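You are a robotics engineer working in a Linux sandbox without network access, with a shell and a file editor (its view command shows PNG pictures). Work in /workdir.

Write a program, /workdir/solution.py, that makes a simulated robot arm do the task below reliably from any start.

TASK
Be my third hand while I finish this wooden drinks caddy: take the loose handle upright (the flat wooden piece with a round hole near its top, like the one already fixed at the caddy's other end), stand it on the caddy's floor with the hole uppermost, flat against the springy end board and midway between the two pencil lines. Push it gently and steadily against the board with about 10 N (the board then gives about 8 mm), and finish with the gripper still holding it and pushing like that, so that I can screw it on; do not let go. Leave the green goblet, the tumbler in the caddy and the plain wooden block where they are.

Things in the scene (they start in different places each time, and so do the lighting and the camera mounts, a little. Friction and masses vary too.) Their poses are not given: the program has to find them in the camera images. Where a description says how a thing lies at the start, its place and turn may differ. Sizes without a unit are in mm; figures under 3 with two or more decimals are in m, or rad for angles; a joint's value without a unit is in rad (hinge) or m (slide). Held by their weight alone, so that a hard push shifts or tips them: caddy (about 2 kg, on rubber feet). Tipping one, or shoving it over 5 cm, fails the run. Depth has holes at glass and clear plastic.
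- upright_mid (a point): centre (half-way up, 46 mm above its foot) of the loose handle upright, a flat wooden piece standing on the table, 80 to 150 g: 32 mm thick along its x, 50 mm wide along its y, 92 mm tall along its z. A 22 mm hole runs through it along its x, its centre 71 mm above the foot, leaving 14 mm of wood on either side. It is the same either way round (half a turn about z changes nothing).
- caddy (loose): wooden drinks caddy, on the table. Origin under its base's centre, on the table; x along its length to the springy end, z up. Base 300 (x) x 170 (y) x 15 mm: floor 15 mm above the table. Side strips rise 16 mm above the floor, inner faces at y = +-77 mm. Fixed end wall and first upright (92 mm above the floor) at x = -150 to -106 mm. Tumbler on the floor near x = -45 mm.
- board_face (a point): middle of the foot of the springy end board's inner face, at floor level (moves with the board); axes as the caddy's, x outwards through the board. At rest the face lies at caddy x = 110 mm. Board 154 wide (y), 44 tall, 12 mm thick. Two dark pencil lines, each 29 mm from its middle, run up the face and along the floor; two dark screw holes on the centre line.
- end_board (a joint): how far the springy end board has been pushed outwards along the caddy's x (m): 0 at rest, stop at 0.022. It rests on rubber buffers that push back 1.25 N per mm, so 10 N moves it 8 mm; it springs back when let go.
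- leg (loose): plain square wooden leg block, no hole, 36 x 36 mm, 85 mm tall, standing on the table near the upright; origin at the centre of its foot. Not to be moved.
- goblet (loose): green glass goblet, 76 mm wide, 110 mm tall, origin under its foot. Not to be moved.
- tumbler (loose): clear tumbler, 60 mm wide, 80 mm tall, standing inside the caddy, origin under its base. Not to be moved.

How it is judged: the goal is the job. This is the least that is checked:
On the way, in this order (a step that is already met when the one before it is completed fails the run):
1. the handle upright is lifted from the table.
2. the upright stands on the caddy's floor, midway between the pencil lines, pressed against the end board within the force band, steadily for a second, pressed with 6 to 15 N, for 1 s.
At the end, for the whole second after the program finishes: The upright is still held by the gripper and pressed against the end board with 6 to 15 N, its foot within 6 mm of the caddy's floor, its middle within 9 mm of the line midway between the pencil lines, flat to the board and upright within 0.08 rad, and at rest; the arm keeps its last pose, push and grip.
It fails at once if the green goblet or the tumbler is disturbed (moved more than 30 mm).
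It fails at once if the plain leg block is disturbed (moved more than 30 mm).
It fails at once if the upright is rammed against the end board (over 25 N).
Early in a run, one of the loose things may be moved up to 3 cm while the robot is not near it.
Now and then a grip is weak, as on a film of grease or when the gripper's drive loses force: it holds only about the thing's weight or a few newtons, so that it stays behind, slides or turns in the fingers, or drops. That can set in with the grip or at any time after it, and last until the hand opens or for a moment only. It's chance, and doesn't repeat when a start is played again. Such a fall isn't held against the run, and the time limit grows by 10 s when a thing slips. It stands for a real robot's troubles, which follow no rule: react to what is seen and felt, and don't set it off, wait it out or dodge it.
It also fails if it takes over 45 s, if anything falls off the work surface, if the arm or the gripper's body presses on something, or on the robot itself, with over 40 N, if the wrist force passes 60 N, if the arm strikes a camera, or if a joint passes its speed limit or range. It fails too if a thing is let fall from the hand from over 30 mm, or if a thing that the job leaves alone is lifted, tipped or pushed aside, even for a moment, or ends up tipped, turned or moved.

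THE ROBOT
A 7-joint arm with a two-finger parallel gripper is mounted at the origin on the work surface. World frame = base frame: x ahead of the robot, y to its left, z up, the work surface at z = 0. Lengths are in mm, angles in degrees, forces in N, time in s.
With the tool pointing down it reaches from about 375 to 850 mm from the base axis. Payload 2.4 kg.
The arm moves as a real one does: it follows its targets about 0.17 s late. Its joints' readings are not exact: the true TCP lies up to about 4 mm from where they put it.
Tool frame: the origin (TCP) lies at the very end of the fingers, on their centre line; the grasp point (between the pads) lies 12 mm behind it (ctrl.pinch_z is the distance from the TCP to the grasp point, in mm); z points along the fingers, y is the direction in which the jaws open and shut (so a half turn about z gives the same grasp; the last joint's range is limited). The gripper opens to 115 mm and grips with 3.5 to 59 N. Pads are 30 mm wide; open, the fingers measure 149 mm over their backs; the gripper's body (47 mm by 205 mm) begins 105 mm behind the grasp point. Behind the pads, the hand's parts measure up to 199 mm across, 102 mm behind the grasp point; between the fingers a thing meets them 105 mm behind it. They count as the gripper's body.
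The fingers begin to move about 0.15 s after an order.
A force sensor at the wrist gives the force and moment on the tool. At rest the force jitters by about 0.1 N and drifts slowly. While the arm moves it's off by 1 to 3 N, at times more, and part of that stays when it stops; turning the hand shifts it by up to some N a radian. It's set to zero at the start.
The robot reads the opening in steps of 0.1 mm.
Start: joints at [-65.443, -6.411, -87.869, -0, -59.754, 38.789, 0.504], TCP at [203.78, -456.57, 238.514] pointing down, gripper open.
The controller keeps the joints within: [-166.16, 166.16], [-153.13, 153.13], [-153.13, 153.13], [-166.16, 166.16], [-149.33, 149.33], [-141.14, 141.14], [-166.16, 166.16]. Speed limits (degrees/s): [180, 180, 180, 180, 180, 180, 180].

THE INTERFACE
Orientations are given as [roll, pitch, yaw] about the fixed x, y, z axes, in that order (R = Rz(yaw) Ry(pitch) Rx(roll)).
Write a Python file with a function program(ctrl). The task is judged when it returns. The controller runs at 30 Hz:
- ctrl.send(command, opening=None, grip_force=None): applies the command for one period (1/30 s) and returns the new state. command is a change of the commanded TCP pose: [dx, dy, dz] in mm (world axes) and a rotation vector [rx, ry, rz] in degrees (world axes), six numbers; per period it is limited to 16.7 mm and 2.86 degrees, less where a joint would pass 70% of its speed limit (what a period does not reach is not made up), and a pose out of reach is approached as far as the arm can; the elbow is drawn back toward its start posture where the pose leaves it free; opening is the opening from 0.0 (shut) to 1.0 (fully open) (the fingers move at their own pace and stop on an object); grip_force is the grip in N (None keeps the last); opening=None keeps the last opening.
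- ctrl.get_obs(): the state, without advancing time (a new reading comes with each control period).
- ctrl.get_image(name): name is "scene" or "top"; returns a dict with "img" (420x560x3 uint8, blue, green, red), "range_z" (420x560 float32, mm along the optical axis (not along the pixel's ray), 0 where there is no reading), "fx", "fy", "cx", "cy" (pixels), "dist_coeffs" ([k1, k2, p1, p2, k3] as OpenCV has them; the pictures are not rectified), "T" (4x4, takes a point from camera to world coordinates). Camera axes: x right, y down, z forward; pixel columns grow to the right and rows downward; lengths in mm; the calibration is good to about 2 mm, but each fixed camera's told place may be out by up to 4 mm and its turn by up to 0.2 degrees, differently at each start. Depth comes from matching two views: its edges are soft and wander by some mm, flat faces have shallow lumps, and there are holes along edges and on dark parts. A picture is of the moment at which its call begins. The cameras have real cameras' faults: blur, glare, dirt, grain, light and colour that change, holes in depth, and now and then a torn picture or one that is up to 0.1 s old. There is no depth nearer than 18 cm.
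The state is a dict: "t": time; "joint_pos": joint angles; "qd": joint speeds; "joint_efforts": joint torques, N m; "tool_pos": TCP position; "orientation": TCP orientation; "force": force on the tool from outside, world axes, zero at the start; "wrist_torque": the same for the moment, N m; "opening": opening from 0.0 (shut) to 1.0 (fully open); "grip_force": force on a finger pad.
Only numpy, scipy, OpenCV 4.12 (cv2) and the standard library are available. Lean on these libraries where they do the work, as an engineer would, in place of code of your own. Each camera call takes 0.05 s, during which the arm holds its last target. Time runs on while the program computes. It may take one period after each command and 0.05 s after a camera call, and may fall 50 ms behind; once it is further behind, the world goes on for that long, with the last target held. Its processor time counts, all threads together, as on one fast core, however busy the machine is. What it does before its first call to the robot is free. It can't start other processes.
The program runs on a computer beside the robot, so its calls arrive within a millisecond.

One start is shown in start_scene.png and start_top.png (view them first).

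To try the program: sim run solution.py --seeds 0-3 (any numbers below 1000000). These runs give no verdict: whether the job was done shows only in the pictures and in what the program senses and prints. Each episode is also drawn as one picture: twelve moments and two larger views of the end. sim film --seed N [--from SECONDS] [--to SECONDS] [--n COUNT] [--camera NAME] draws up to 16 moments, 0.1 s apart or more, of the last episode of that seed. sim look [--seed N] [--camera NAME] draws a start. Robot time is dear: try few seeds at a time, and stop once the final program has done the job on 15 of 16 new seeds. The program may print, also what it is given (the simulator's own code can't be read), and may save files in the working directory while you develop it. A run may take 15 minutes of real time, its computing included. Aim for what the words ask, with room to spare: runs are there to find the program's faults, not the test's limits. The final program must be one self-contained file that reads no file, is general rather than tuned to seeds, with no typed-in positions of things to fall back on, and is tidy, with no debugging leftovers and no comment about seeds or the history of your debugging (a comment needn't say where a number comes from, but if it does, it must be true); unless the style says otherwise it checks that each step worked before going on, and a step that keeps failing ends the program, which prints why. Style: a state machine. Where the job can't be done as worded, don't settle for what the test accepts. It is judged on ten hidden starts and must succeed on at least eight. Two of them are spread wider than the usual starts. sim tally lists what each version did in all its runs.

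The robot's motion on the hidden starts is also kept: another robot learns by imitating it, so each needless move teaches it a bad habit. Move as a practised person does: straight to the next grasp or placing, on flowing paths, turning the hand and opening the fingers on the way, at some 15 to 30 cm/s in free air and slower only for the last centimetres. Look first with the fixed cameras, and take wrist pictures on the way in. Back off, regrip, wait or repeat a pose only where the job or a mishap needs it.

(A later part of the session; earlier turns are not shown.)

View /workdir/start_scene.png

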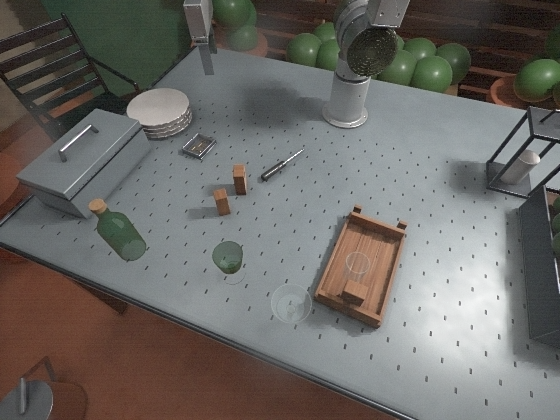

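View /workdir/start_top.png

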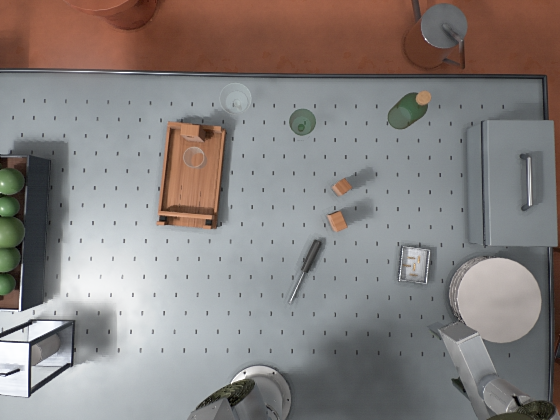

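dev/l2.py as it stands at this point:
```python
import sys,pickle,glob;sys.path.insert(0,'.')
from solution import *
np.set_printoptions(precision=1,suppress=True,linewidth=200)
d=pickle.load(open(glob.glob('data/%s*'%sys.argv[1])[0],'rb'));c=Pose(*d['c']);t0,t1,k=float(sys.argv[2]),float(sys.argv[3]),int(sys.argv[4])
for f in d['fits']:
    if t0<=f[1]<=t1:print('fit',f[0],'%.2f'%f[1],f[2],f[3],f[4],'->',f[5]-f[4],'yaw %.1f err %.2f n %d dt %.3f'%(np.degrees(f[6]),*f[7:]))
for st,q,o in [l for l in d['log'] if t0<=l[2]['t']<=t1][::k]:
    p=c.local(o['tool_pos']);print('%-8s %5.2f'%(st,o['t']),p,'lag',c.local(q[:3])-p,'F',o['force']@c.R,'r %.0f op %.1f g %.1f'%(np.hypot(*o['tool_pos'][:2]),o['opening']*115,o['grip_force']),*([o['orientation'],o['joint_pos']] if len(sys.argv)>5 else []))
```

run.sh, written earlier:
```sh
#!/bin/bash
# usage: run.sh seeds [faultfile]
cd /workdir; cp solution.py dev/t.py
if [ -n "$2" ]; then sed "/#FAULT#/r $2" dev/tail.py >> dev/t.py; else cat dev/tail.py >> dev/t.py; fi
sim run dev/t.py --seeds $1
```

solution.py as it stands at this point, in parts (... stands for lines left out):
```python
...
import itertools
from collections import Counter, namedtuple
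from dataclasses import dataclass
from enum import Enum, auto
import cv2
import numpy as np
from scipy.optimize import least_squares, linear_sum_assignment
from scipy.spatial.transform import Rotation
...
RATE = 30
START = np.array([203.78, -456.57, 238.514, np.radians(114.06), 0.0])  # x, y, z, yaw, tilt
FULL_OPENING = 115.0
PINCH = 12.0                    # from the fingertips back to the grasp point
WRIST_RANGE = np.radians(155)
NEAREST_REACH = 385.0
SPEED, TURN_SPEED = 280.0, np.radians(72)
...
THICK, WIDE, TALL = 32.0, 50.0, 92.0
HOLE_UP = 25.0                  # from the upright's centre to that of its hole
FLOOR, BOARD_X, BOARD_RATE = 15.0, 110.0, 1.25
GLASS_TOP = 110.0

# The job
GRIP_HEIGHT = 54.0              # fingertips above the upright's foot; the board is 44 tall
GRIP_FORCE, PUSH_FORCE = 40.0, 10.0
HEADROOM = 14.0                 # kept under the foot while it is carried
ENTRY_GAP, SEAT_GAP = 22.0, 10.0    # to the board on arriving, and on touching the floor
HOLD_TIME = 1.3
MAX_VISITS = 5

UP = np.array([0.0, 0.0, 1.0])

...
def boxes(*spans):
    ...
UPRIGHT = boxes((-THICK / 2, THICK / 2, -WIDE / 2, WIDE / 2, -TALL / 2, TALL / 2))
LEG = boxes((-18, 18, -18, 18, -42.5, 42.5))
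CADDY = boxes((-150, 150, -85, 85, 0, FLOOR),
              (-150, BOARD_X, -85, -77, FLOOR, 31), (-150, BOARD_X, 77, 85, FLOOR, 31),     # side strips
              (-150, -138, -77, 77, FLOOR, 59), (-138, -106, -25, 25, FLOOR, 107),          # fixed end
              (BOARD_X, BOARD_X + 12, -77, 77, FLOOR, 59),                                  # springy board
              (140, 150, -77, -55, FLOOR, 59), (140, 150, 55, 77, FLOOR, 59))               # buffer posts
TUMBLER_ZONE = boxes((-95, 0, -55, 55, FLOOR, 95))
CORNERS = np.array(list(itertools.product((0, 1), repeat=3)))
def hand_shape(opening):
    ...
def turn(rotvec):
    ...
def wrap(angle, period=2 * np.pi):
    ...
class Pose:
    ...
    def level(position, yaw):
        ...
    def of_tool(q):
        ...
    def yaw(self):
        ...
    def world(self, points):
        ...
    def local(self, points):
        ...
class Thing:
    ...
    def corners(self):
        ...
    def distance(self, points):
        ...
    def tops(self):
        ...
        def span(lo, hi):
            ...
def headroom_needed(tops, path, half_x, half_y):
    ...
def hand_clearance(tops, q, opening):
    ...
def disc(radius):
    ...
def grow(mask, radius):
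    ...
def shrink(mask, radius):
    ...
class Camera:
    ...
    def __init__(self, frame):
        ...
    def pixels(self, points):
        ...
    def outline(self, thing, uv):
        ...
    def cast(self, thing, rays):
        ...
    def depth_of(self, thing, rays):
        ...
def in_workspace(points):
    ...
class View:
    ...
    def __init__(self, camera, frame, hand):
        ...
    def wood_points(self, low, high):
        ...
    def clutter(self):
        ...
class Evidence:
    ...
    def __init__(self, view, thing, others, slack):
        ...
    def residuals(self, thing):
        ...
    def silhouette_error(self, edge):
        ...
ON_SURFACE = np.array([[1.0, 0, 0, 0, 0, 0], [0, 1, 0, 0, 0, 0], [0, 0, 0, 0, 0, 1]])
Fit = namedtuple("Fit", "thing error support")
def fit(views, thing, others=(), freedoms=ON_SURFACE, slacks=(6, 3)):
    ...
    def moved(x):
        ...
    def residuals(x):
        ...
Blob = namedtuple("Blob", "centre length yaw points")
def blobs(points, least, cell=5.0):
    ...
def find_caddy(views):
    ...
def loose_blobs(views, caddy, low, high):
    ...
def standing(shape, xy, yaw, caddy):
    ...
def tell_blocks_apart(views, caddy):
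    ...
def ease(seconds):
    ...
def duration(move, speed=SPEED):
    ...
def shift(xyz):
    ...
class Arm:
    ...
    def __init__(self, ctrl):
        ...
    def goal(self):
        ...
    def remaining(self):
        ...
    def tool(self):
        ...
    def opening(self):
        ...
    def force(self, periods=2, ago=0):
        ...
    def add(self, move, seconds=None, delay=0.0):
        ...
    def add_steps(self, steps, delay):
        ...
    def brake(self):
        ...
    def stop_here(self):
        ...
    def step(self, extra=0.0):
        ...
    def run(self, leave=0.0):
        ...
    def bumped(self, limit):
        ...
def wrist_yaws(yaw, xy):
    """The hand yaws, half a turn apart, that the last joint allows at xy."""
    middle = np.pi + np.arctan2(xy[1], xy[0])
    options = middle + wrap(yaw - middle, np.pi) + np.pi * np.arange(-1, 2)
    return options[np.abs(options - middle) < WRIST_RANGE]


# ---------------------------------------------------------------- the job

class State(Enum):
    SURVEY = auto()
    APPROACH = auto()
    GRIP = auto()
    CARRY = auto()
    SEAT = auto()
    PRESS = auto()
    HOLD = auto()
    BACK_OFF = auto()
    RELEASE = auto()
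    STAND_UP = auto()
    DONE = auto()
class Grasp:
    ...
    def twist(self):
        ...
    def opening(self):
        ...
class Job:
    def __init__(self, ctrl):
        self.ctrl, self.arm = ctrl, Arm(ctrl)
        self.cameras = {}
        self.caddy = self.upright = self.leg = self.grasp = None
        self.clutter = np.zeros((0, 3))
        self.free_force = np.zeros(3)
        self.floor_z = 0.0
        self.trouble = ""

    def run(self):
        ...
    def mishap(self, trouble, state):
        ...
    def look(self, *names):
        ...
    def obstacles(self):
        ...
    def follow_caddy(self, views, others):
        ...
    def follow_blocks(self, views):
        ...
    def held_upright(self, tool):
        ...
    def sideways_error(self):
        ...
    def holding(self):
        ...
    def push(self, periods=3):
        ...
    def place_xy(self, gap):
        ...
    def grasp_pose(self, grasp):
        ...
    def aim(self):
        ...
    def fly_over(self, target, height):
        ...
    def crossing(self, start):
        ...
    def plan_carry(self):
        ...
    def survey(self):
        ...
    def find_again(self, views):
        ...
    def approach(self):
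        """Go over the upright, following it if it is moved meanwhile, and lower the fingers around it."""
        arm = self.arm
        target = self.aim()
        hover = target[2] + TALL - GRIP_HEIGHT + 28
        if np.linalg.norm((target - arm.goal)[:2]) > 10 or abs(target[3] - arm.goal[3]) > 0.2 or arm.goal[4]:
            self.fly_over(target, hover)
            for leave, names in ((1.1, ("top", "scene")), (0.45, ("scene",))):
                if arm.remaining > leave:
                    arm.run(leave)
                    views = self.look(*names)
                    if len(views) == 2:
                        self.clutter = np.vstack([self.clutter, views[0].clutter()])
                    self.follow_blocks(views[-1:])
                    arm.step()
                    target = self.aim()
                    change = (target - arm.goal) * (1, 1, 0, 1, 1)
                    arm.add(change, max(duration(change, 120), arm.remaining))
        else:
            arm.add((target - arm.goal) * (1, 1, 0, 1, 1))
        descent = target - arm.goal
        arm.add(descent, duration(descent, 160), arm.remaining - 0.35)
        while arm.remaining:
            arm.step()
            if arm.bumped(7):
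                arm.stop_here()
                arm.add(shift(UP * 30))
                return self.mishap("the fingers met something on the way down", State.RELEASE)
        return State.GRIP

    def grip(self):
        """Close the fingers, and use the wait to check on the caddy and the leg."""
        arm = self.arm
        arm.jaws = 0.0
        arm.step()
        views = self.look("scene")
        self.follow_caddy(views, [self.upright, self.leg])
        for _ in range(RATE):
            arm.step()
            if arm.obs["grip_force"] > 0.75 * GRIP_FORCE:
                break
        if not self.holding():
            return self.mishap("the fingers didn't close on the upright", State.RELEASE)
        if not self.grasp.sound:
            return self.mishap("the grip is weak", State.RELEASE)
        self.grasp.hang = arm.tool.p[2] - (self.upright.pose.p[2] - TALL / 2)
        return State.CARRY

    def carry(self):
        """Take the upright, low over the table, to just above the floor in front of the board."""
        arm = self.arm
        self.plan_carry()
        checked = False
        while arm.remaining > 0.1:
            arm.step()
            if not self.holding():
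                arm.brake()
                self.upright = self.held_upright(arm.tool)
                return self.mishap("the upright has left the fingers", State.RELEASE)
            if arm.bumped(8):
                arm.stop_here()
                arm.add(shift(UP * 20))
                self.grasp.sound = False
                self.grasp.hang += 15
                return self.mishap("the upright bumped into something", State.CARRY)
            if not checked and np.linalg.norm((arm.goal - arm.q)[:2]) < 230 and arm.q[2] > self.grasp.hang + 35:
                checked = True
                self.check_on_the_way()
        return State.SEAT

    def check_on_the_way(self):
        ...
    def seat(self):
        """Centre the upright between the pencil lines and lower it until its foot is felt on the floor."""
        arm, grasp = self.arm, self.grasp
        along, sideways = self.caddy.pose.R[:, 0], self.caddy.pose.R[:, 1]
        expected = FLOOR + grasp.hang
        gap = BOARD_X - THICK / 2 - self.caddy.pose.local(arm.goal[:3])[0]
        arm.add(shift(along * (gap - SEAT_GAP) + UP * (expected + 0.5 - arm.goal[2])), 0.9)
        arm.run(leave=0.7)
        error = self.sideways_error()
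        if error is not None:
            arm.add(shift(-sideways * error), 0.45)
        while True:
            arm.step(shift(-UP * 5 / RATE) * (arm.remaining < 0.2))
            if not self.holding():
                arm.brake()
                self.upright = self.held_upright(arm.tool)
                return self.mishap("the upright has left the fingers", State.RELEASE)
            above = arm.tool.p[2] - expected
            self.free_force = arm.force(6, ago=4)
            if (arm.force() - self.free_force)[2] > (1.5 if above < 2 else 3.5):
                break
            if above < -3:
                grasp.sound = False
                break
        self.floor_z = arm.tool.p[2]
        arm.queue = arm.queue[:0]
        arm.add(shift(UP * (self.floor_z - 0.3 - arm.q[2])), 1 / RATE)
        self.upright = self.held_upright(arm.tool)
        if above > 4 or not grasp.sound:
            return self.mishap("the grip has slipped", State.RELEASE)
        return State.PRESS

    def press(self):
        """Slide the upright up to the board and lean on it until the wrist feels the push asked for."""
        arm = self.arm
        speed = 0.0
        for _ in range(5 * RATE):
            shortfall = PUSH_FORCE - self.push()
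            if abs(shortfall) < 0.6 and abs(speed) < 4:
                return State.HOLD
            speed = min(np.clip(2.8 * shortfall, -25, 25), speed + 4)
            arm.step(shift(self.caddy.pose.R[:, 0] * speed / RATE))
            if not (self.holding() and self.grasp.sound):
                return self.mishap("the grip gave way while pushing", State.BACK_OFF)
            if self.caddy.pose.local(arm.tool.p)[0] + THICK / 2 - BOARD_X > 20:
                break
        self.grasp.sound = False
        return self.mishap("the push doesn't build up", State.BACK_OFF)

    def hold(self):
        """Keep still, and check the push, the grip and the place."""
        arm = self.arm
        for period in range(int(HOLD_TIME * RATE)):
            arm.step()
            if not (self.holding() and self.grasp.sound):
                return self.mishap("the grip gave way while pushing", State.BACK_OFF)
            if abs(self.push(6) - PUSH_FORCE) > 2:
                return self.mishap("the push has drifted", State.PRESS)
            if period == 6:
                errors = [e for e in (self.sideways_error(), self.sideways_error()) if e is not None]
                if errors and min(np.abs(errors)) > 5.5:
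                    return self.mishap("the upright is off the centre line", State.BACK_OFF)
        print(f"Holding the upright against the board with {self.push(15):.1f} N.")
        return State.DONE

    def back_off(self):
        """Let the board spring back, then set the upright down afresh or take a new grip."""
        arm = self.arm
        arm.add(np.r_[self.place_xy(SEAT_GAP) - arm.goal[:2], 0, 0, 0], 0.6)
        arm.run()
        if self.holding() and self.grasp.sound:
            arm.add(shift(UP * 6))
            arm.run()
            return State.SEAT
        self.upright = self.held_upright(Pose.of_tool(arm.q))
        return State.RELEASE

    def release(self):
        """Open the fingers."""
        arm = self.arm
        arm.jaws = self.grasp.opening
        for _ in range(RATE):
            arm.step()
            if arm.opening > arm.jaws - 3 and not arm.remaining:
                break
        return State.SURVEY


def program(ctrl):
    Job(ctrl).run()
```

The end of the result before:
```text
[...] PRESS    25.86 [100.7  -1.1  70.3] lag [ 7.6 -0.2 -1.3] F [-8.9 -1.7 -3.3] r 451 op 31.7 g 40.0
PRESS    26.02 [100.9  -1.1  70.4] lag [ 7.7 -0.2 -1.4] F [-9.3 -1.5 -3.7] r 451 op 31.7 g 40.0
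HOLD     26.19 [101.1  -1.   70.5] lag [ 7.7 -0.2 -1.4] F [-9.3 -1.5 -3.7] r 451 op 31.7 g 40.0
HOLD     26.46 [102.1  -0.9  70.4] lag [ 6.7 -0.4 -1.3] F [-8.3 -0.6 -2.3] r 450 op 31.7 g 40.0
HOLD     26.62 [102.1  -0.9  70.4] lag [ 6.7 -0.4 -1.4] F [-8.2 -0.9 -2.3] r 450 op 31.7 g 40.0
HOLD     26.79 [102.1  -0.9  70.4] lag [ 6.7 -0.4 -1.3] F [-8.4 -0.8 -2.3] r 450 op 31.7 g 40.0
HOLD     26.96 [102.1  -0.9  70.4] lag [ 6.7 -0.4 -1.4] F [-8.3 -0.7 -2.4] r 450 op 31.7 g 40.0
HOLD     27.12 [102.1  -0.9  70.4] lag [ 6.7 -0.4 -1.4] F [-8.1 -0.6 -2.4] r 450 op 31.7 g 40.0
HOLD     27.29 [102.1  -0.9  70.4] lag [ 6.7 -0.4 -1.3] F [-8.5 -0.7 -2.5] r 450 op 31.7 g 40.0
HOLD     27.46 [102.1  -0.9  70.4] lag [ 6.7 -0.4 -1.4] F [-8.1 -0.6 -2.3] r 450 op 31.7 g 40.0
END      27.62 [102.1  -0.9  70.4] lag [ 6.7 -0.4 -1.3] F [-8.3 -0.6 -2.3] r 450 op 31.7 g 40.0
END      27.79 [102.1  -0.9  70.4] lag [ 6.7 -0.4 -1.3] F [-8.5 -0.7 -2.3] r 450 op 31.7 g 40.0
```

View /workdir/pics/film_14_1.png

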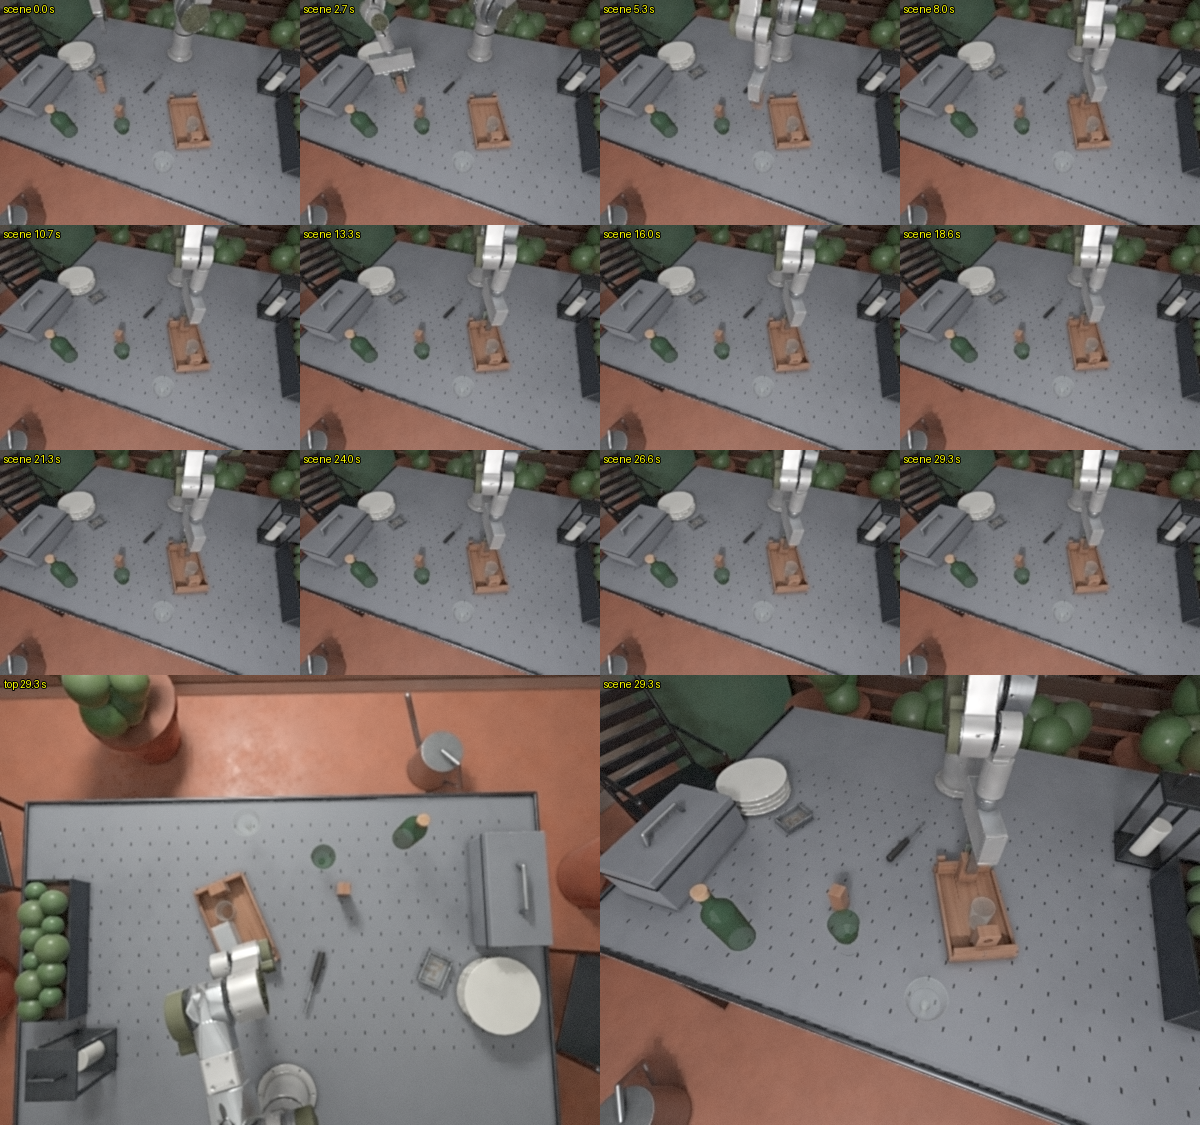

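```bash
cd /workdir; cat > dev/l3.py <<'E'
import sys,pickle,glob,os;sys.path.insert(0,'.')
from solution import *
np.set_printoptions(precision=1,suppress=True,linewidth=250)
for fn in sorted(glob.glob('data/r_*'),key=os.path.getmtime)[-int(sys.argv[1]):]:
    d=pickle.load(open(fn,'rb'));c=Pose(*d['c']);L=d['log']
    ii=[i for i in range(1,len(L)) if L[i][0]=='PRESS' and L[i-1][0]=='SEAT']
    if not ii:continue
    L=L[ii[-1]:]
    P=c.local([o['tool_pos'] for s,q,o in L]);F=(d['free']-np.array([o['force'] for s,q,o in L]))@c.R;x=P[:,0];f=F[:,0]
    m=(x>x[0]+1.5)&(f<7.5)&np.array([l[0]=='PRESS' for l in L])
    x0=min(np.arange(80,105,.1),key=lambda a:np.std(f[m]-1.25*np.maximum(x[m]-a,0)));f0=np.mean(f[m]-1.25*np.maximum(x[m]-x0,0))
    print(fn[5:-4],'knee %.1f f0 %.1f | end: sensor %.1f spring %.1f Fz %.1f Fy %.1f z-floor %.1f y %.1f maxFz %.1f'%(x0,f0,f[-10:].mean(),1.25*(x[-1]-x0),-F[-10:,2].mean(),F[-10:,1].mean(),P[-1,2]-d['floor'],P[-1,1],-F[:,2].min()))
    if len(sys.argv)>2:
        k=np.argmax(f>3);print('  F',f[k:k+45:2]);print('  g',(x-f/1.25)[k:k+45:2]);print('  Fz',-F[:k+45:3,2])
E
python3 dev/l3.py 4 v
```

```text
r_575_53_1771 knee 91.9 f0 0.6 | end: sensor 9.6 spring 9.5 Fz -2.6 Fy 0.8 z-floor 1.3 y 1.8 maxFz 3.4
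  F [3.1 4.2 5.5 6.1 6.7 7.3 7.7 8.2 8.2 8.8 8.9 9.  9.1 8.9 9.4 9.5 9.5 9.4 9.7 9.8 9.6 9.4 9.6]
  g [91.2 91.5 91.3 91.7 91.6 91.6 91.6 91.5 91.7 91.5 91.6 91.7 91.7 91.9 91.6 91.6 91.6 91.8 91.6 91.6 91.8 91.9 91.8]
  Fz [ 2.4  3.4  2.5  1.7  1.5  1.9  1.  -0.3 -1.2 -2.  -1.9 -2.1 -2.1 -3.  -2.9 -2.9 -3.1 -2.6 -2.9 -2.9 -2.8 -2.8]
r_588_96_1771 knee 93.4 f0 1.2 | end: sensor 9.9 spring 9.2 Fz -1.6 Fy -1.8 z-floor 0.4 y -2.9 maxFz 4.2
  F [ 3.3  4.4  6.5  7.6  8.   8.5  8.7  9.   9.6  9.4  9.5  9.7  9.9  9.8 10.1 10.1  9.8  9.7  9.7 10.   9.9  9.9 10. ]
  g [92.7 92.9 92.2 92.4 92.7 92.8 93.  92.9 92.6 92.9 92.9 92.9 92.7 92.8 92.6 92.6 92.9 92.9 92.9 92.7 92.8 92.8 92.7]
  Fz [ 2.9  4.2  3.2  2.8  2.5  2.9  2.6  1.1  0.2 -0.9 -1.5 -1.6 -1.7 -1.5 -1.7 -1.6 -1.6 -1.7 -1.3 -1.6 -1.4 -1.5 -1.7]
r_500_194_1772 knee 94.3 f0 0.5 | end: sensor 10.2 spring 10.3 Fz -0.7 Fy -1.9 z-floor 0.1 y 1.9 maxFz 4.1
  F [ 3.1  4.2  5.7  7.1  7.9  8.9  9.3  9.4  9.5  9.9 10.  10.  10.1 10.3 10.3  9.9 10.1 10.1 10.   9.8 10.1  9.9 10. ]
  g [93.8 94.1 94.1 94.1 94.3 94.1 94.2 94.5 94.7 94.5 94.4 94.5 94.4 94.3 94.3 94.6 94.4 94.5 94.5 94.7 94.4 94.5 94.5]
  Fz [ 3.3  3.9  3.   2.4  2.   1.8  2.8  2.3  1.2  0.2 -0.8 -0.4 -0.9 -1.  -0.7 -0.9 -0.9 -0.8 -1.  -0.9 -0.9 -0.7 -0.9]
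r_530_150_1787 knee 94.1 f0 1.1 | end: sensor 8.3 spring 10.1 Fz -0.9 Fy 0.3 z-floor 1.0 y -0.9 maxFz 3.4
  F [3.5 4.1 5.7 6.3 6.6 7.2 7.7 8.  8.6 8.6 8.8 9.  9.2 9.3 9.4 9.4 9.3 8.3 8.3 8.2 8.3 8.4 8.3]
  g [92.9 93.4 93.1 93.4 93.7 93.5 93.5 93.5 93.3 93.5 93.5 93.5 93.5 93.5 93.5 93.6 93.8 95.3 95.4 95.5 95.5 95.3 95.5]
  Fz [ 1.2  3.1  2.1  1.7  1.8  1.9  1.5  1.3  0.  -0.4 -1.1 -1.6 -1.5 -1.8 -2.1 -1.8 -1.8 -2.  -2.3 -1.  -1.1 -0.9 -0.7]
```

```bash
cd /workdir; python3 - <<'E'
s=open('solution.py').read()
a=s.index('    def press(self)');b=s.index('def program')
s=s[:a]+'''    def press(self):
        """Slide the upright up to the board and lean on it, keeping its foot lightly on the floor.

        The board gives in step with the push. Travel beyond that means that the caddy itself has
        begun to slide, and the push is then left at what the caddy bears.
        """
        arm, along = self.arm, self.caddy.pose.R[:, 0]
        speed, slack = 0.0, []
        for _ in range(4 * RATE):
            shortfall = PUSH_FORCE - self.push()
            if abs(shortfall) < 0.6 and abs(speed) < 4:
                return State.HOLD
            speed = min(np.clip(3.0 * shortfall, -25, 25), speed + 4)
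            lift = 1.5 * ((arm.force(3) - self.free_force)[2] - FLOOR_FORCE)
            lift = np.clip(lift, (self.floor_z - 4 - arm.q[2]) * RATE, (self.floor_z - arm.q[2]) * RATE)
            arm.step(shift(along * speed + UP * lift) / RATE)
            if not (self.holding() and self.grasp.sound):
                return self.mishap("the grip gave way while pushing", State.BACK_OFF)
            travel = self.caddy.pose.local(arm.tool.p)[0] + THICK / 2 - BOARD_X
            if self.push(1) > 5:
                slack.append(travel - self.push(1) / BOARD_RATE)
                if np.mean(slack[-2:]) - np.median(slack) > 1.2 and self.push() > LEAST_PUSH:
                    self.caddy_slides = True
                    return self.mishap("the caddy begins to slide, so the push stays as it is", State.HOLD)
            if travel > 18:
                break
        self.grasp.sound = False
        return self.mishap("the push doesn't build up", State.BACK_OFF)

    def hold(self):
        """Keep still, and check the push, the grip and the place."""
        arm = self.arm
        least = LEAST_PUSH if self.caddy_slides else PUSH_FORCE - 2
        for period in range(int(HOLD_TIME * RATE)):
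            arm.step()
            if not (self.holding() and self.grasp.sound):
                return self.mishap("the grip gave way while pushing", State.BACK_OFF)
            if not least < self.push(6) < PUSH_FORCE + 2.5:
                return self.mishap("the push has drifted", State.PRESS)
            if period == 6:
                errors = [e for e in (self.sideways_error(), self.sideways_error()) if e is not None]
                if errors and min(np.abs(errors)) > 5.5:
                    return self.mishap("the upright is off the centre line", State.BACK_OFF)
        print(f"Holding the upright against the board with {self.push(15):.1f} N.")
        return State.DONE

    def back_off(self):
        """Let the board spring back, then set the upright down afresh or take a new grip."""
        arm = self.arm
        arm.add(np.r_[self.place_xy(SEAT_GAP) - arm.goal[:2], self.floor_z + 1 - arm.goal[2], 0, 0], 0.7)
        arm.run()
        self.follow_caddy(self.look("scene"), [self.held_upright(arm.tool), self.leg])
        self.upright = standing(UPRIGHT, arm.q[:2], self.caddy.pose.yaw, self.caddy)
        return State.SEAT if self.holding() and self.grasp.sound else State.REGRIP

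    def regrip(self):
        """Open the fingers around the standing upright and bring them back to the gripping height."""
        arm = self.arm
        self.grasp = Grasp(self.grasp.span, self.grasp.room)
        self.open_fingers()
        height = self.upright.pose.p[2] - TALL / 2 + GRIP_HEIGHT
        arm.add(shift(UP * (height - arm.goal[2])))
        arm.run()
        return State.GRIP

    def retreat(self):
        """Open the fingers and lift them clear."""
        arm = self.arm
        self.open_fingers()
        arm.add(shift(UP * max(FLOOR + TALL + 35 - arm.goal[2], 0)))
        arm.run()
        return State.SURVEY

    def open_fingers(self):
        arm = self.arm
        arm.jaws = self.grasp.opening
        for _ in range(RATE):
            arm.step()
            if arm.opening > arm.jaws - 6 and not arm.remaining:
                break


'''+s[b:]
s=s.replace('''GRIP_FORCE, PUSH_FORCE = 40.0, 10.0
''','''GRIP_FORCE, PUSH_FORCE, LEAST_PUSH, FLOOR_FORCE = 40.0, 10.0, 6.5, 2.0
''')
s=s.replace("    RELEASE = auto()\n","    REGRIP = auto()\n    RETREAT = auto()\n")
s=s.replace('"the grip is weak", State.RELEASE','"the grip is weak", State.REGRIP').replace('"the grip has slipped", State.RELEASE','"the grip has slipped", State.REGRIP').replace('State.RELEASE','State.RETREAT')
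s=s.replace('''        self.floor_z = 0.0
''','''        self.floor_z = 0.0
        self.caddy_slides = False
''')
s=s.replace('''(self.upright.pose.p[2] - TALL / 2)
        return State.CARRY''','''(self.upright.pose.p[2] - TALL / 2)
        placed = (np.linalg.norm(arm.q[:2] - self.place_xy(SEAT_GAP)) < 12
                  and abs(wrap(arm.q[3] - self.grasp.twist - self.caddy.pose.yaw, np.pi)) < 0.02)
        return State.SEAT if placed else State.CARRY''')
s=s.replace('''        gap = BOARD_X - THICK / 2 - self.caddy.pose.local(arm.goal[:3])[0]
''','''        if arm.goal[2] < expected + 4:
            arm.add(shift(UP * (expected + 5 - arm.goal[2])))
            arm.run()
        gap = BOARD_X - THICK / 2 - self.caddy.pose.local(arm.goal[:3])[0]
''')
s=s.replace('''        self.upright = self.held_upright(arm.tool)
        if above > 4''','''        self.upright = standing(UPRIGHT, arm.q[:2], self.caddy.pose.yaw, self.caddy)
        if above > 4''')
s=s.replace('''                arm.add(shift(UP * 20))
''','''                arm.add(shift(UP * 20), 0.5)
                arm.run()
''')
open('solution.py','w').write(s)
E
dev/run.sh 1,4-10 | grep -v drawn; python3 dev/l3.py 8
```

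```text
seed 1: ran (12.39 s, 0.09 s of it while the program computed)
  peaks (forces smoothed over 0.04 s; joint_speed as a share of its limit): {'wrist_N': 10.52, 'joint_speed': 0.51}
  printed:
    Holding the upright against the board with 9.8 N.
    SURVEY@0.0 APPROACH@0.1 GRIP@2.6 CARRY@3.0 SEAT@6.0 side=2.7 PRESS@7.1 HOLD@9.2 side=1.5 side=2.2
    r_557_163_1886 Grasp(span=32.0, room=13, hang=np.float64(54.47826939372522), sound=True)
seed 4: ran (11.22 s, 0.09 s of it while the program computed)
  peaks (forces smoothed over 0.04 s; joint_speed as a share of its limit): {'wrist_N': 10.53, 'joint_speed': 0.41}
  printed:
    Holding the upright against the board with 10.5 N.
    SURVEY@0.0 APPROACH@0.1 GRIP@2.7 CARRY@3.1 SEAT@6.0 side=-0.5 PRESS@7.0 HOLD@8.0 side=0.8 side=1.5
    r_509_237_1887 Grasp(span=32.0, room=13, hang=np.float64(54.429535113921986), sound=True)
seed 5: ran (11.67 s, 0.11 s of it while the program computed)
  peaks (forces smoothed over 0.04 s; joint_speed as a share of its limit): {'wrist_N': 9.37, 'joint_speed': 0.45}
  printed:
    8.5 s: the caddy begins to slide, so the push stays as it is; going to HOLD.
    Holding the upright against the board with 8.8 N.
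    SURVEY@0.0 APPROACH@0.1 GRIP@3.0 CARRY@3.4 SEAT@5.9 side=-1.7 PRESS@7.0 HOLD@8.5 side=-0.4 side=-0.5
    r_574_149_1887 Grasp(span=32.0, room=13, hang=np.float64(54.479871204219975), sound=True)
seed 6: ran (14.21 s, 0.11 s of it while the program computed)
  peaks (forces smoothed over 0.04 s; joint_speed as a share of its limit): {'wrist_N': 18.69, 'joint_speed': 0.48}
  printed:
    6.9 s: the grip has slipped; going to REGRIP.
    Holding the upright against the board with 10.0 N.
    SURVEY@0.0 APPROACH@0.1 GRIP@3.6 CARRY@4.0 SEAT@6.6 side=-5.8 REGRIP@6.9 GRIP@7.6 SEAT@8.1 side=-4.1 PRESS@9.5 HOLD@11.0 side=0.2 side=1.4
    r_490_180_1895 Grasp(span=32.0, room=13, hang=np.float64(54.62688132519534), sound=True)
seed 7: ran (11.28 s, 0.08 s of it while the program computed)
  peaks (forces smoothed over 0.04 s; joint_speed as a share of its limit): {'wrist_N': 10.2, 'joint_speed': 0.27}
  printed:
    Holding the upright against the board with 10.0 N.
    SURVEY@0.0 APPROACH@0.1 GRIP@2.9 CARRY@3.4 SEAT@5.7 side=0.2 PRESS@6.7 HOLD@8.1 side=-1.0 side=-1.3
    r_570_158_1900 Grasp(span=32.0, room=13, hang=np.float64(54.43676369649181), sound=True)
seed 8: ran (12.13 s, 0.1 s of it while the program computed)
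  peaks (forces smoothed over 0.04 s; joint_speed as a share of its limit): {'wrist_N': 9.9, 'joint_speed': 0.46}
  printed:
    Holding the upright against the board with 9.9 N.
    SURVEY@0.0 APPROACH@0.1 GRIP@3.2 CARRY@3.6 SEAT@5.8 side=-1.8 PRESS@7.0 HOLD@8.9 side=0.3 side=0.2
    r_533_108_1902 Grasp(span=32.0, room=13, hang=np.float64(54.55365995301302), sound=True)
seed 9: ran (12.42 s, 0.12 s of it while the program computed)
  peaks (forces smoothed over 0.04 s; joint_speed as a share of its limit): {'wrist_N': 9.22, 'joint_speed': 0.2}
  printed:
    9.2 s: the caddy begins to slide, so the push stays as it is; going to HOLD.
    Holding the upright against the board with 8.6 N.
    SURVEY@0.0 APPROACH@0.1 GRIP@3.3 CARRY@3.7 SEAT@6.1 side=1.9 PRESS@7.3 HOLD@9.2 side=-0.6 side=-0.1
    r_599_130_1902 Grasp(span=32.0, room=13, hang=np.float64(54.55831363887156), sound=True)
seed 10: ran (14.74 s, 0.11 s of it while the program computed)
  peaks (forces smoothed over 0.04 s; joint_speed as a share of its limit): {'wrist_N': 9.77, 'joint_speed': 0.55}
  printed:
    3.8 s: the upright has left the fingers; going to RETREAT.
    Holding the upright against the board with 9.9 N.
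    SURVEY@0.0 APPROACH@0.1 GRIP@2.7 CARRY@3.1 RETREAT@3.8 SURVEY@4.9 APPROACH@5.0 GRIP@6.3 CARRY@6.7 SEAT@9.0 side=1.5 PRESS@9.9 HOLD@11.5 side=-1.2 side=-1.3
    r_599_69_1915 Grasp(span=32.0, room=13, hang=np.float64(54.39056064464484), sound=True)
8 run
r_557_163_1886 knee 93.2 f0 0.1 | end: sensor 9.9 spring 10.5 Fz 2.1 Fy 2.1 z-floor 0.2 y -2.9 maxFz 3.3
r_509_237_1887 knee 88.5 f0 0.8 | end: sensor 10.5 spring 9.2 Fz 3.1 Fy -2.3 z-floor 0.0 y -1.2 maxFz 3.8
r_574_149_1887 knee 93.2 f0 0.1 | end: sensor 8.9 spring 10.6 Fz 2.7 Fy -0.8 z-floor 0.1 y -0.3 maxFz 3.6
r_490_180_1895 knee 89.1 f0 0.2 | end: sensor 10.0 spring 10.1 Fz 1.9 Fy -2.7 z-floor 0.2 y 3.1 maxFz 4.7
r_570_158_1900 knee 91.3 f0 0.5 | end: sensor 10.0 spring 9.3 Fz 2.0 Fy -2.9 z-floor 0.2 y -2.0 maxFz 3.2
r_533_108_1902 knee 94.3 f0 0.3 | end: sensor 9.9 spring 9.9 Fz 1.8 Fy 0.4 z-floor 0.3 y 2.1 maxFz 4.0
r_599_130_1902 knee 94.1 f0 0.6 | end: sensor 8.7 spring 10.8 Fz 3.1 Fy -0.0 z-floor 0.2 y -2.2 maxFz 4.9
r_599_69_1915 knee 92.8 f0 0.6 | end: sensor 9.9 spring 9.5 Fz 2.1 Fy -2.5 z-floor 0.2 y -2.6 maxFz 3.7
```

```bash
cd /workdir; python3 dev/l3.py 8 v | grep -A3 -e r_574 -e r_599_130 -e r_557;  python3 dev/l2.py r_490_180 3.6 8.3 4; python3 dev/l2.py r_599_69 3 6.5 3; sim film --seed 6 --from 3.8 --to 8.3 --n 16
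```

View /workdir/pics/film_22_10.png

```text
r_557_163_1886 knee 93.2 f0 0.1 | end: sensor 9.9 spring 10.5 Fz 2.1 Fy 2.1 z-floor 0.2 y -2.9 maxFz 3.3
  F [3.6 4.7 5.6 6.9 6.8 7.1 7.6 7.6 8.3 8.1 8.6 8.5 8.9 8.8 9.  9.  9.4 9.4 9.5 9.8 9.6 9.6 9.6]
  g [92.9 93.  93.3 92.9 93.4 93.5 93.5 93.6 93.3 93.7 93.4 93.7 93.5 93.7 93.7 93.8 93.6 93.7 93.6 93.5 93.7 93.7 93.8]
  Fz [ 0.6  3.   2.5  1.8  0.6  1.3  2.   0.8  0.  -0.1 -0.4 -0.1  0.7  1.3  1.6  1.7  2.   1.9  1.6  1.5  1.7  2.   1.8]
--
r_574_149_1887 knee 93.2 f0 0.1 | end: sensor 8.9 spring 10.6 Fz 2.7 Fy -0.8 z-floor 0.1 y -0.3 maxFz 3.6
  F [3.1 4.3 5.9 6.7 7.3 8.  8.1 8.4 8.8 9.1 8.3 8.  8.7 8.6 8.8 8.7 8.6 8.8 8.8 8.9 8.9 8.9 8.8]
  g [93.1 93.2 93.  93.2 93.2 93.2 93.4 93.4 93.3 93.2 94.4 95.2 94.7 94.7 94.6 94.7 94.8 94.6 94.6 94.5 94.5 94.6 94.6]
  Fz [2.8 3.3 2.4 0.9 0.6 1.  1.  0.3 0.2 0.1 0.1 0.4 1.5 1.6 1.8 2.7 2.7 2.7 2.7 2.6 2.8 2.9 2.9]
--
r_599_130_1902 knee 94.1 f0 0.6 | end: sensor 8.7 spring 10.8 Fz 3.1 Fy -0.0 z-floor 0.2 y -2.2 maxFz 4.9
  F [3.3 4.5 5.3 6.2 6.9 7.  7.2 7.5 8.1 8.5 8.8 9.  9.3 9.5 9.3 8.8 7.7 8.3 8.2 8.3 8.5 8.3 8.6]
  g [93.5 93.4 93.8 93.8 93.7 94.  94.1 94.1 93.8 93.7 93.7 93.7 93.6 93.6 93.8 94.8 96.5 96.1 96.1 96.1 95.9 96.1 95.9]
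  Fz [ 3.5  4.9  3.7  2.2  1.8  1.2  1.2 -0.1 -0.5 -0.8 -0.5  0.   0.7  1.5  1.9  1.8  1.3  1.6  2.2  3.3  3.4  3.1  3.1]
fit GRIP 3.66 C 1 [492.  180.7   0. ] -> [-1.6 -0.3  0. ] yaw 173.4 err 0.73 n 997 dt 0.027
fit CARRY 5.34 U 1 [561.4 -34.1 101.1] -> [-0.7  3.5  4.3] yaw 50.5 err 0.56 n 700 dt 0.012
fit CARRY 5.42 C 1 [490.4 180.4   0. ] -> [ 0.1 -0.2  0. ] yaw 173.5 err 0.72 n 1002 dt 0.021
fit SEAT 6.79 U 1 [420.4 188.2  81.1] -> [1.  5.7 0. ] yaw -6.4 err 0.47 n 347 dt 0.009
fit GRIP 7.67 C 1 [490.4 180.1   0. ] -> [-0.2  0.7  0. ] yaw 173.4 err 0.68 n 891 dt 0.023
APPROACH  3.62 [-215.1  264.5   56.9] lag [-0.6 -0.1 -2.9] F [ 2.8  0.7 -0.5] r 682 op 58.0 g 0.0
GRIP      3.81 [-216.2  264.4   55.1] lag [ 0.5 -0.1 -1.1] F [ 2.6  0.6 -0.4] r 683 op 56.6 g 0.0
GRIP      3.94 [-216.3  264.4   54.8] lag [ 0.6 -0.  -0.8] F [ 2.5  0.2 -0.9] r 683 op 42.6 g 0.0
CARRY     4.08 [-216.3  264.4   54.6] lag [ 0.6 -0.1 -0.6] F [2.7 0.5 0.6] r 683 op 31.7 g 40.0
CARRY     4.21 [-216.3  264.4   54.6] lag [ 0.6 -0.1  2.4] F [3.1 0.4 1.2] r 683 op 31.7 g 40.0
CARRY     4.34 [-216.3  264.4   54.6] lag [ 0.6 -0.1 13.8] F [2.3 0.4 0.9] r 683 op 31.7 g 40.0
CARRY     4.47 [-210.4  264.1   58.1] lag [-5.   0.1 27.1] F [ 3.7  0.6 -3.9] r 677 op 31.7 g 40.0
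CARRY     4.61 [-215.3  264.3   79. ] lag [ 5.5 -2.4 19.5] F [ 1.6  0.6 -0.6] r 682 op 31.7 g 40.0
CARRY     4.74 [-212.4  262.4   96.7] lag [20.7 -7.8  6.7] F [ 2.   0.3 -0.9] r 679 op 31.7 g 40.0
CARRY     4.88 [-197.3  256.   106.2] lag [ 34.7 -13.7  -2.6] F [ 0.3  0.4 -1. ] r 664 op 31.7 g 40.0
CARRY     5.01 [-169.9  244.5  107.4] lag [ 38.9 -16.9  -3.8] F [ 0.5 -0.1 -1.4] r 636 op 31.7 g 40.0
CARRY     5.14 [-139.9  230.1  108.9] lag [ 39.  -18.8  -5.3] F [ 1.3  0.4 -2.1] r 606 op 31.7 g 40.0
CARRY     5.28 [-109.9  214.   109.5] lag [ 37.3 -21.   -5.9] F [ 0.8 -0.3 -2.5] r 576 op 31.7 g 40.0
CARRY     5.46 [-72.  189.2 110.3] lag [ 25.6 -16.8  -6.7] F [ 2.9 -1.5 -0.4] r 540 op 31.8 g 7.1
CARRY     5.59 [-53.6 174.8 109.7] lag [ 31.1 -25.5  -6.1] F [-0.2  0.1 -0.6] r 523 op 31.7 g 40.0
CARRY     5.72 [-30.5 153.2 109.8] lag [ 29.6 -29.1  -6.3] F [ 0.7 -0.6 -0.6] r 503 op 31.7 g 40.0
CARRY     5.86 [ -8.8 128.2 110.2] lag [ 27.6 -31.6  -6.6] F [ 1.   0.1 -1.8] r 487 op 31.7 g 40.0
CARRY     5.99 [ 11.1 100.9 110.2] lag [ 25.6 -33.8  -6.6] F [ 0.3 -1.1 -1.2] r 475 op 31.7 g 40.0
CARRY     6.12 [ 29.4  71.7 110.2] lag [ 23.8 -34.7  -6.7] F [ 0.1  0.8 -0.8] r 467 op 31.7 g 40.0
CARRY     6.26 [ 46.1  41.9 110.2] lag [ 19.1 -28.3  -9. ] F [ 0.1 -0.8 -0.2] r 463 op 31.7 g 40.0
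CARRY     6.39 [ 59.2  17.6 108.3] lag [ 11.6 -15.1 -14.7] F [-0.2 -1.  -1.1] r 462 op 31.7 g 40.0
CARRY     6.53 [ 66.9   4.4 104. ] lag [  4.8  -3.6 -18. ] F [ 0.3 -0.1 -1.4] r 462 op 31.7 g 40.0
SEAT      6.66 [68.9  0.3 95.8] lag [  2.8   0.5 -12.2] F [-0.3 -0.  -1.4] r 462 op 31.7 g 40.0
SEAT      6.79 [70.3  0.8 89.6] lag [ 2.2  0.1 -6.9] F [0.9 0.1 6.2] r 461 op 31.7 g 40.0
REGRIP    6.97 [70.1  0.8 89.5] lag [ 2.8  0.1 -0.3] F [ 0.8  3.4 18.5] r 461 op 31.7 g 40.0
REGRIP    7.11 [72.5  1.1 86.9] lag [ 0.5 -0.2  2.3] F [ 2.   0.7 -1. ] r 459 op 37.6 g 0.0
REGRIP    7.24 [71.   0.3 88.6] lag [2.  0.6 0.6] F [-0.5  0.2  0.1] r 460 op 53.2 g 0.0
REGRIP    7.38 [72.2  0.9 88.4] lag [ 0.7 -0.1 -3.1] F [-1.   0.5  0.3] r 459 op 57.7 g 0.0
REGRIP    7.51 [73.1  1.3 87.2] lag [ -0.2  -0.5 -14.3] F [-0.6  0.8 -0.1] r 458 op 58.0 g 0.0
REGRIP    7.64 [71.8  0.5 78.7] lag [ 1.1  0.4 -9.7] F [-2.   0.2 -1.4] r 459 op 58.0 g 0.0
GRIP      7.83 [73.4  1.4 70.1] lag [-0.5 -0.6 -1.1] F [-1.   0.5 -0.6] r 458 op 56.6 g 0.0
GRIP      7.96 [72.6  0.9 69.9] lag [ 0.3 -0.1 -0.9] F [-0.8  0.4 -0.3] r 458 op 42.6 g 0.0
SEAT      8.09 [72.4  0.8 69.6] lag [ 0.6 -0.  -0.6] F [-0.9  0.4  0.4] r 459 op 31.7 g 40.0
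SEAT      8.22 [72.4  0.8 69.6] lag [ 0.6 -0.   2.8] F [-0.7  0.5  1.3] r 459 op 31.7 g 40.0
fit SURVEY 4.99 C 2 [599.3  69.3   0. ] -> [2.  1.2 0. ] yaw 161.7 err 0.62 n 2148 dt 0.040
fit SURVEY 4.99 U 2 [ 388.6 -200.9   46. ] -> [-4.8 -4.1  0. ] yaw -54.8 err 0.49 n 868 dt 0.016
fit APPROACH 5.21 U 1 [ 383.8 -205.    46. ] -> [-0.1 -0.   0. ] yaw -53.5 err 0.53 n 850 dt 0.012
fit GRIP 6.33 C 1 [601.3  70.5   0. ] -> [-2.1 -1.2  0. ] yaw 161.6 err 0.79 n 1093 dt 0.024
GRIP      3.01 [117.5 327.9  54.5] lag [ 0.3 -0.  -0.5] F [-0.7 -1.3 -0.6] r 436 op 38.6 g 0.0
CARRY     3.11 [117.6 327.9  54.4] lag [ 0.3 -0.  -0.3] F [-0.5 -1.2  0.3] r 435 op 31.9 g 40.0
CARRY     3.21 [117.6 327.9  54.3] lag [ 0.3 -0.   1.2] F [-0.5 -1.5  0.7] r 435 op 31.9 g 40.0
CARRY     3.31 [117.6 327.9  54.3] lag [ 0.3 -0.   7.3] F [-1.  -1.4 -0.4] r 435 op 31.9 g 3.6
CARRY     3.41 [118.1 327.9  54.5] lag [-0.2  0.1 17.8] F [-2.1 -1.1 -1.3] r 435 op 31.9 g 2.5
CARRY     3.51 [121.7 327.2  61.5] lag [-3.9  0.5 23.5] F [ 0.5 -0.9 -2.1] r 431 op 31.9 g 2.5
CARRY     3.61 [118.6 327.7  75.6] lag [-1.9 -3.4 20.1] F [-0.5 -0.8 -0.7] r 434 op 31.9 g 2.5
CARRY     3.71 [116.4 326.1  89. ] lag [ -3.1 -11.8  12.8] F [-0.4 -0.9  0.8] r 436 op 31.9 g 2.5
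RETREAT   3.81 [113.6 319.7  98. ] lag [ -5.7 -21.8   5.3] F [-0.9 -0.   0.6] r 438 op 14.0 g 0.0
RETREAT   3.91 [109.5 306.7 103.1] lag [ -4.3 -16.8   0.4] F [-0.1 -1.  -0.3] r 440 op 1.8 g 0.0
RETREAT   4.01 [105.8 295.3 105.2] lag [-0.6 -5.4 -1.7] F [-0.8 -2.5  0.2] r 443 op 7.1 g 0.0
RETREAT   4.11 [106.6 291.1 104. ] lag [-1.3 -1.1 -0.5] F [-0.6 -2.  -1.2] r 442 op 18.6 g 0.0
RETREAT   4.21 [106.6 290.2 103.5] lag [-1.4 -0.3 -0. ] F [-0.4 -1.3 -0.6] r 442 op 30.9 g 0.0
RETREAT   4.31 [106.5 290.2 103.4] lag [-1.3 -0.3  0.1] F [-0.2 -1.2 -0.5] r 442 op 43.2 g 0.0
RETREAT   4.41 [105.9 290.2 103.5] lag [-0.7 -0.3  0. ] F [-0.6 -1.  -0.4] r 442 op 54.7 g 0.0
RETREAT   4.51 [105.6 290.2 103.5] lag [-0.4 -0.3  1.5] F [-0.7 -0.8 -0.4] r 443 op 57.6 g 0.0
RETREAT   4.61 [105.8 290.2 104. ] lag [-0.6 -0.3  9.6] F [-0.6 -0.9 -1.1] r 442 op 57.9 g 0.0
RETREAT   4.71 [105.1 290.3 107.5] lag [ 0.1 -0.3 20. ] F [-1.3 -1.  -2.3] r 443 op 58.0 g 0.0
RETREAT   4.81 [106.  290.2 117.9] lag [-0.8 -0.3 20.7] F [-0.1 -1.  -0.8] r 442 op 58.0 g 0.0
RETREAT   4.91 [103.7 290.5 131.8] lag [ 1.5 -0.5 10.2] F [-0.5 -1.3  0. ] r 445 op 58.0 g 0.0
APPROACH  5.11 [104.7 290.1 141.2] lag [0.7 0.1 0.6] F [-0.5 -0.9 -0.8] r 444 op 58.0 g 0.0
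APPROACH  5.21 [105.5 290.1 141.2] lag [ 1.3  4.4 -1.8] F [-0.  -1.3 -0.8] r 443 op 58.0 g 0.0
APPROACH  5.36 [105.2 291.9 142. ] lag [ 5.  12.9 -8.5] F [-0.9 -1.8 -0.4] r 443 op 58.0 g 0.0
APPROACH  5.46 [107.2 298.6 138.8] lag [  7.1  18.6 -13. ] F [-1.3 -1.4 -0.4] r 442 op 58.0 g 0.0
APPROACH  5.56 [113.  309.6 130.8] lag [  4.2  16.  -13.3] F [ 0.3 -1.1 -0.6] r 437 op 58.0 g 0.0
APPROACH  5.66 [116.9 320.1 122.4] lag [  1.1   8.  -14.1] F [-0.4 -1.3 -0.4] r 435 op 58.0 g 0.0
APPROACH  5.76 [117.6 326.  114.8] lag [  0.4   2.1 -18.5] F [ 0.3 -0.6 -0.9] r 435 op 58.0 g 0.0
APPROACH  5.86 [116.1 328.1 105.7] lag [  1.9   0.  -23.4] F [-1.8 -1.4  0.1] r 437 op 58.0 g 0.0
APPROACH  5.96 [117.2 328.2  91.7] lag [  0.8  -0.1 -22.3] F [-0.7 -1.8 -0.6] r 436 op 58.0 g 0.0
APPROACH  6.06 [118.2 328.1  77.2] lag [ -0.2   0.  -17.3] F [ 0.1 -1.3 -0.2] r 435 op 58.0 g 0.0
APPROACH  6.16 [118.8 328.   65.6] lag [ -0.7   0.1 -10.4] F [-0.4 -0.6 -1.2] r 434 op 58.0 g 0.0
APPROACH  6.26 [118.9 328.   58.3] lag [-0.8  0.1 -4.3] F [-0.4 -1.2 -1.3] r 434 op 58.0 g 0.0
GRIP      6.41 [118.  328.2  54.9] lag [-0.  -0.1 -0.9] F [-0.4 -1.5 -0.4] r 435 op 58.0 g 0.0
picture: /workdir/pics/part_0_6.png
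```

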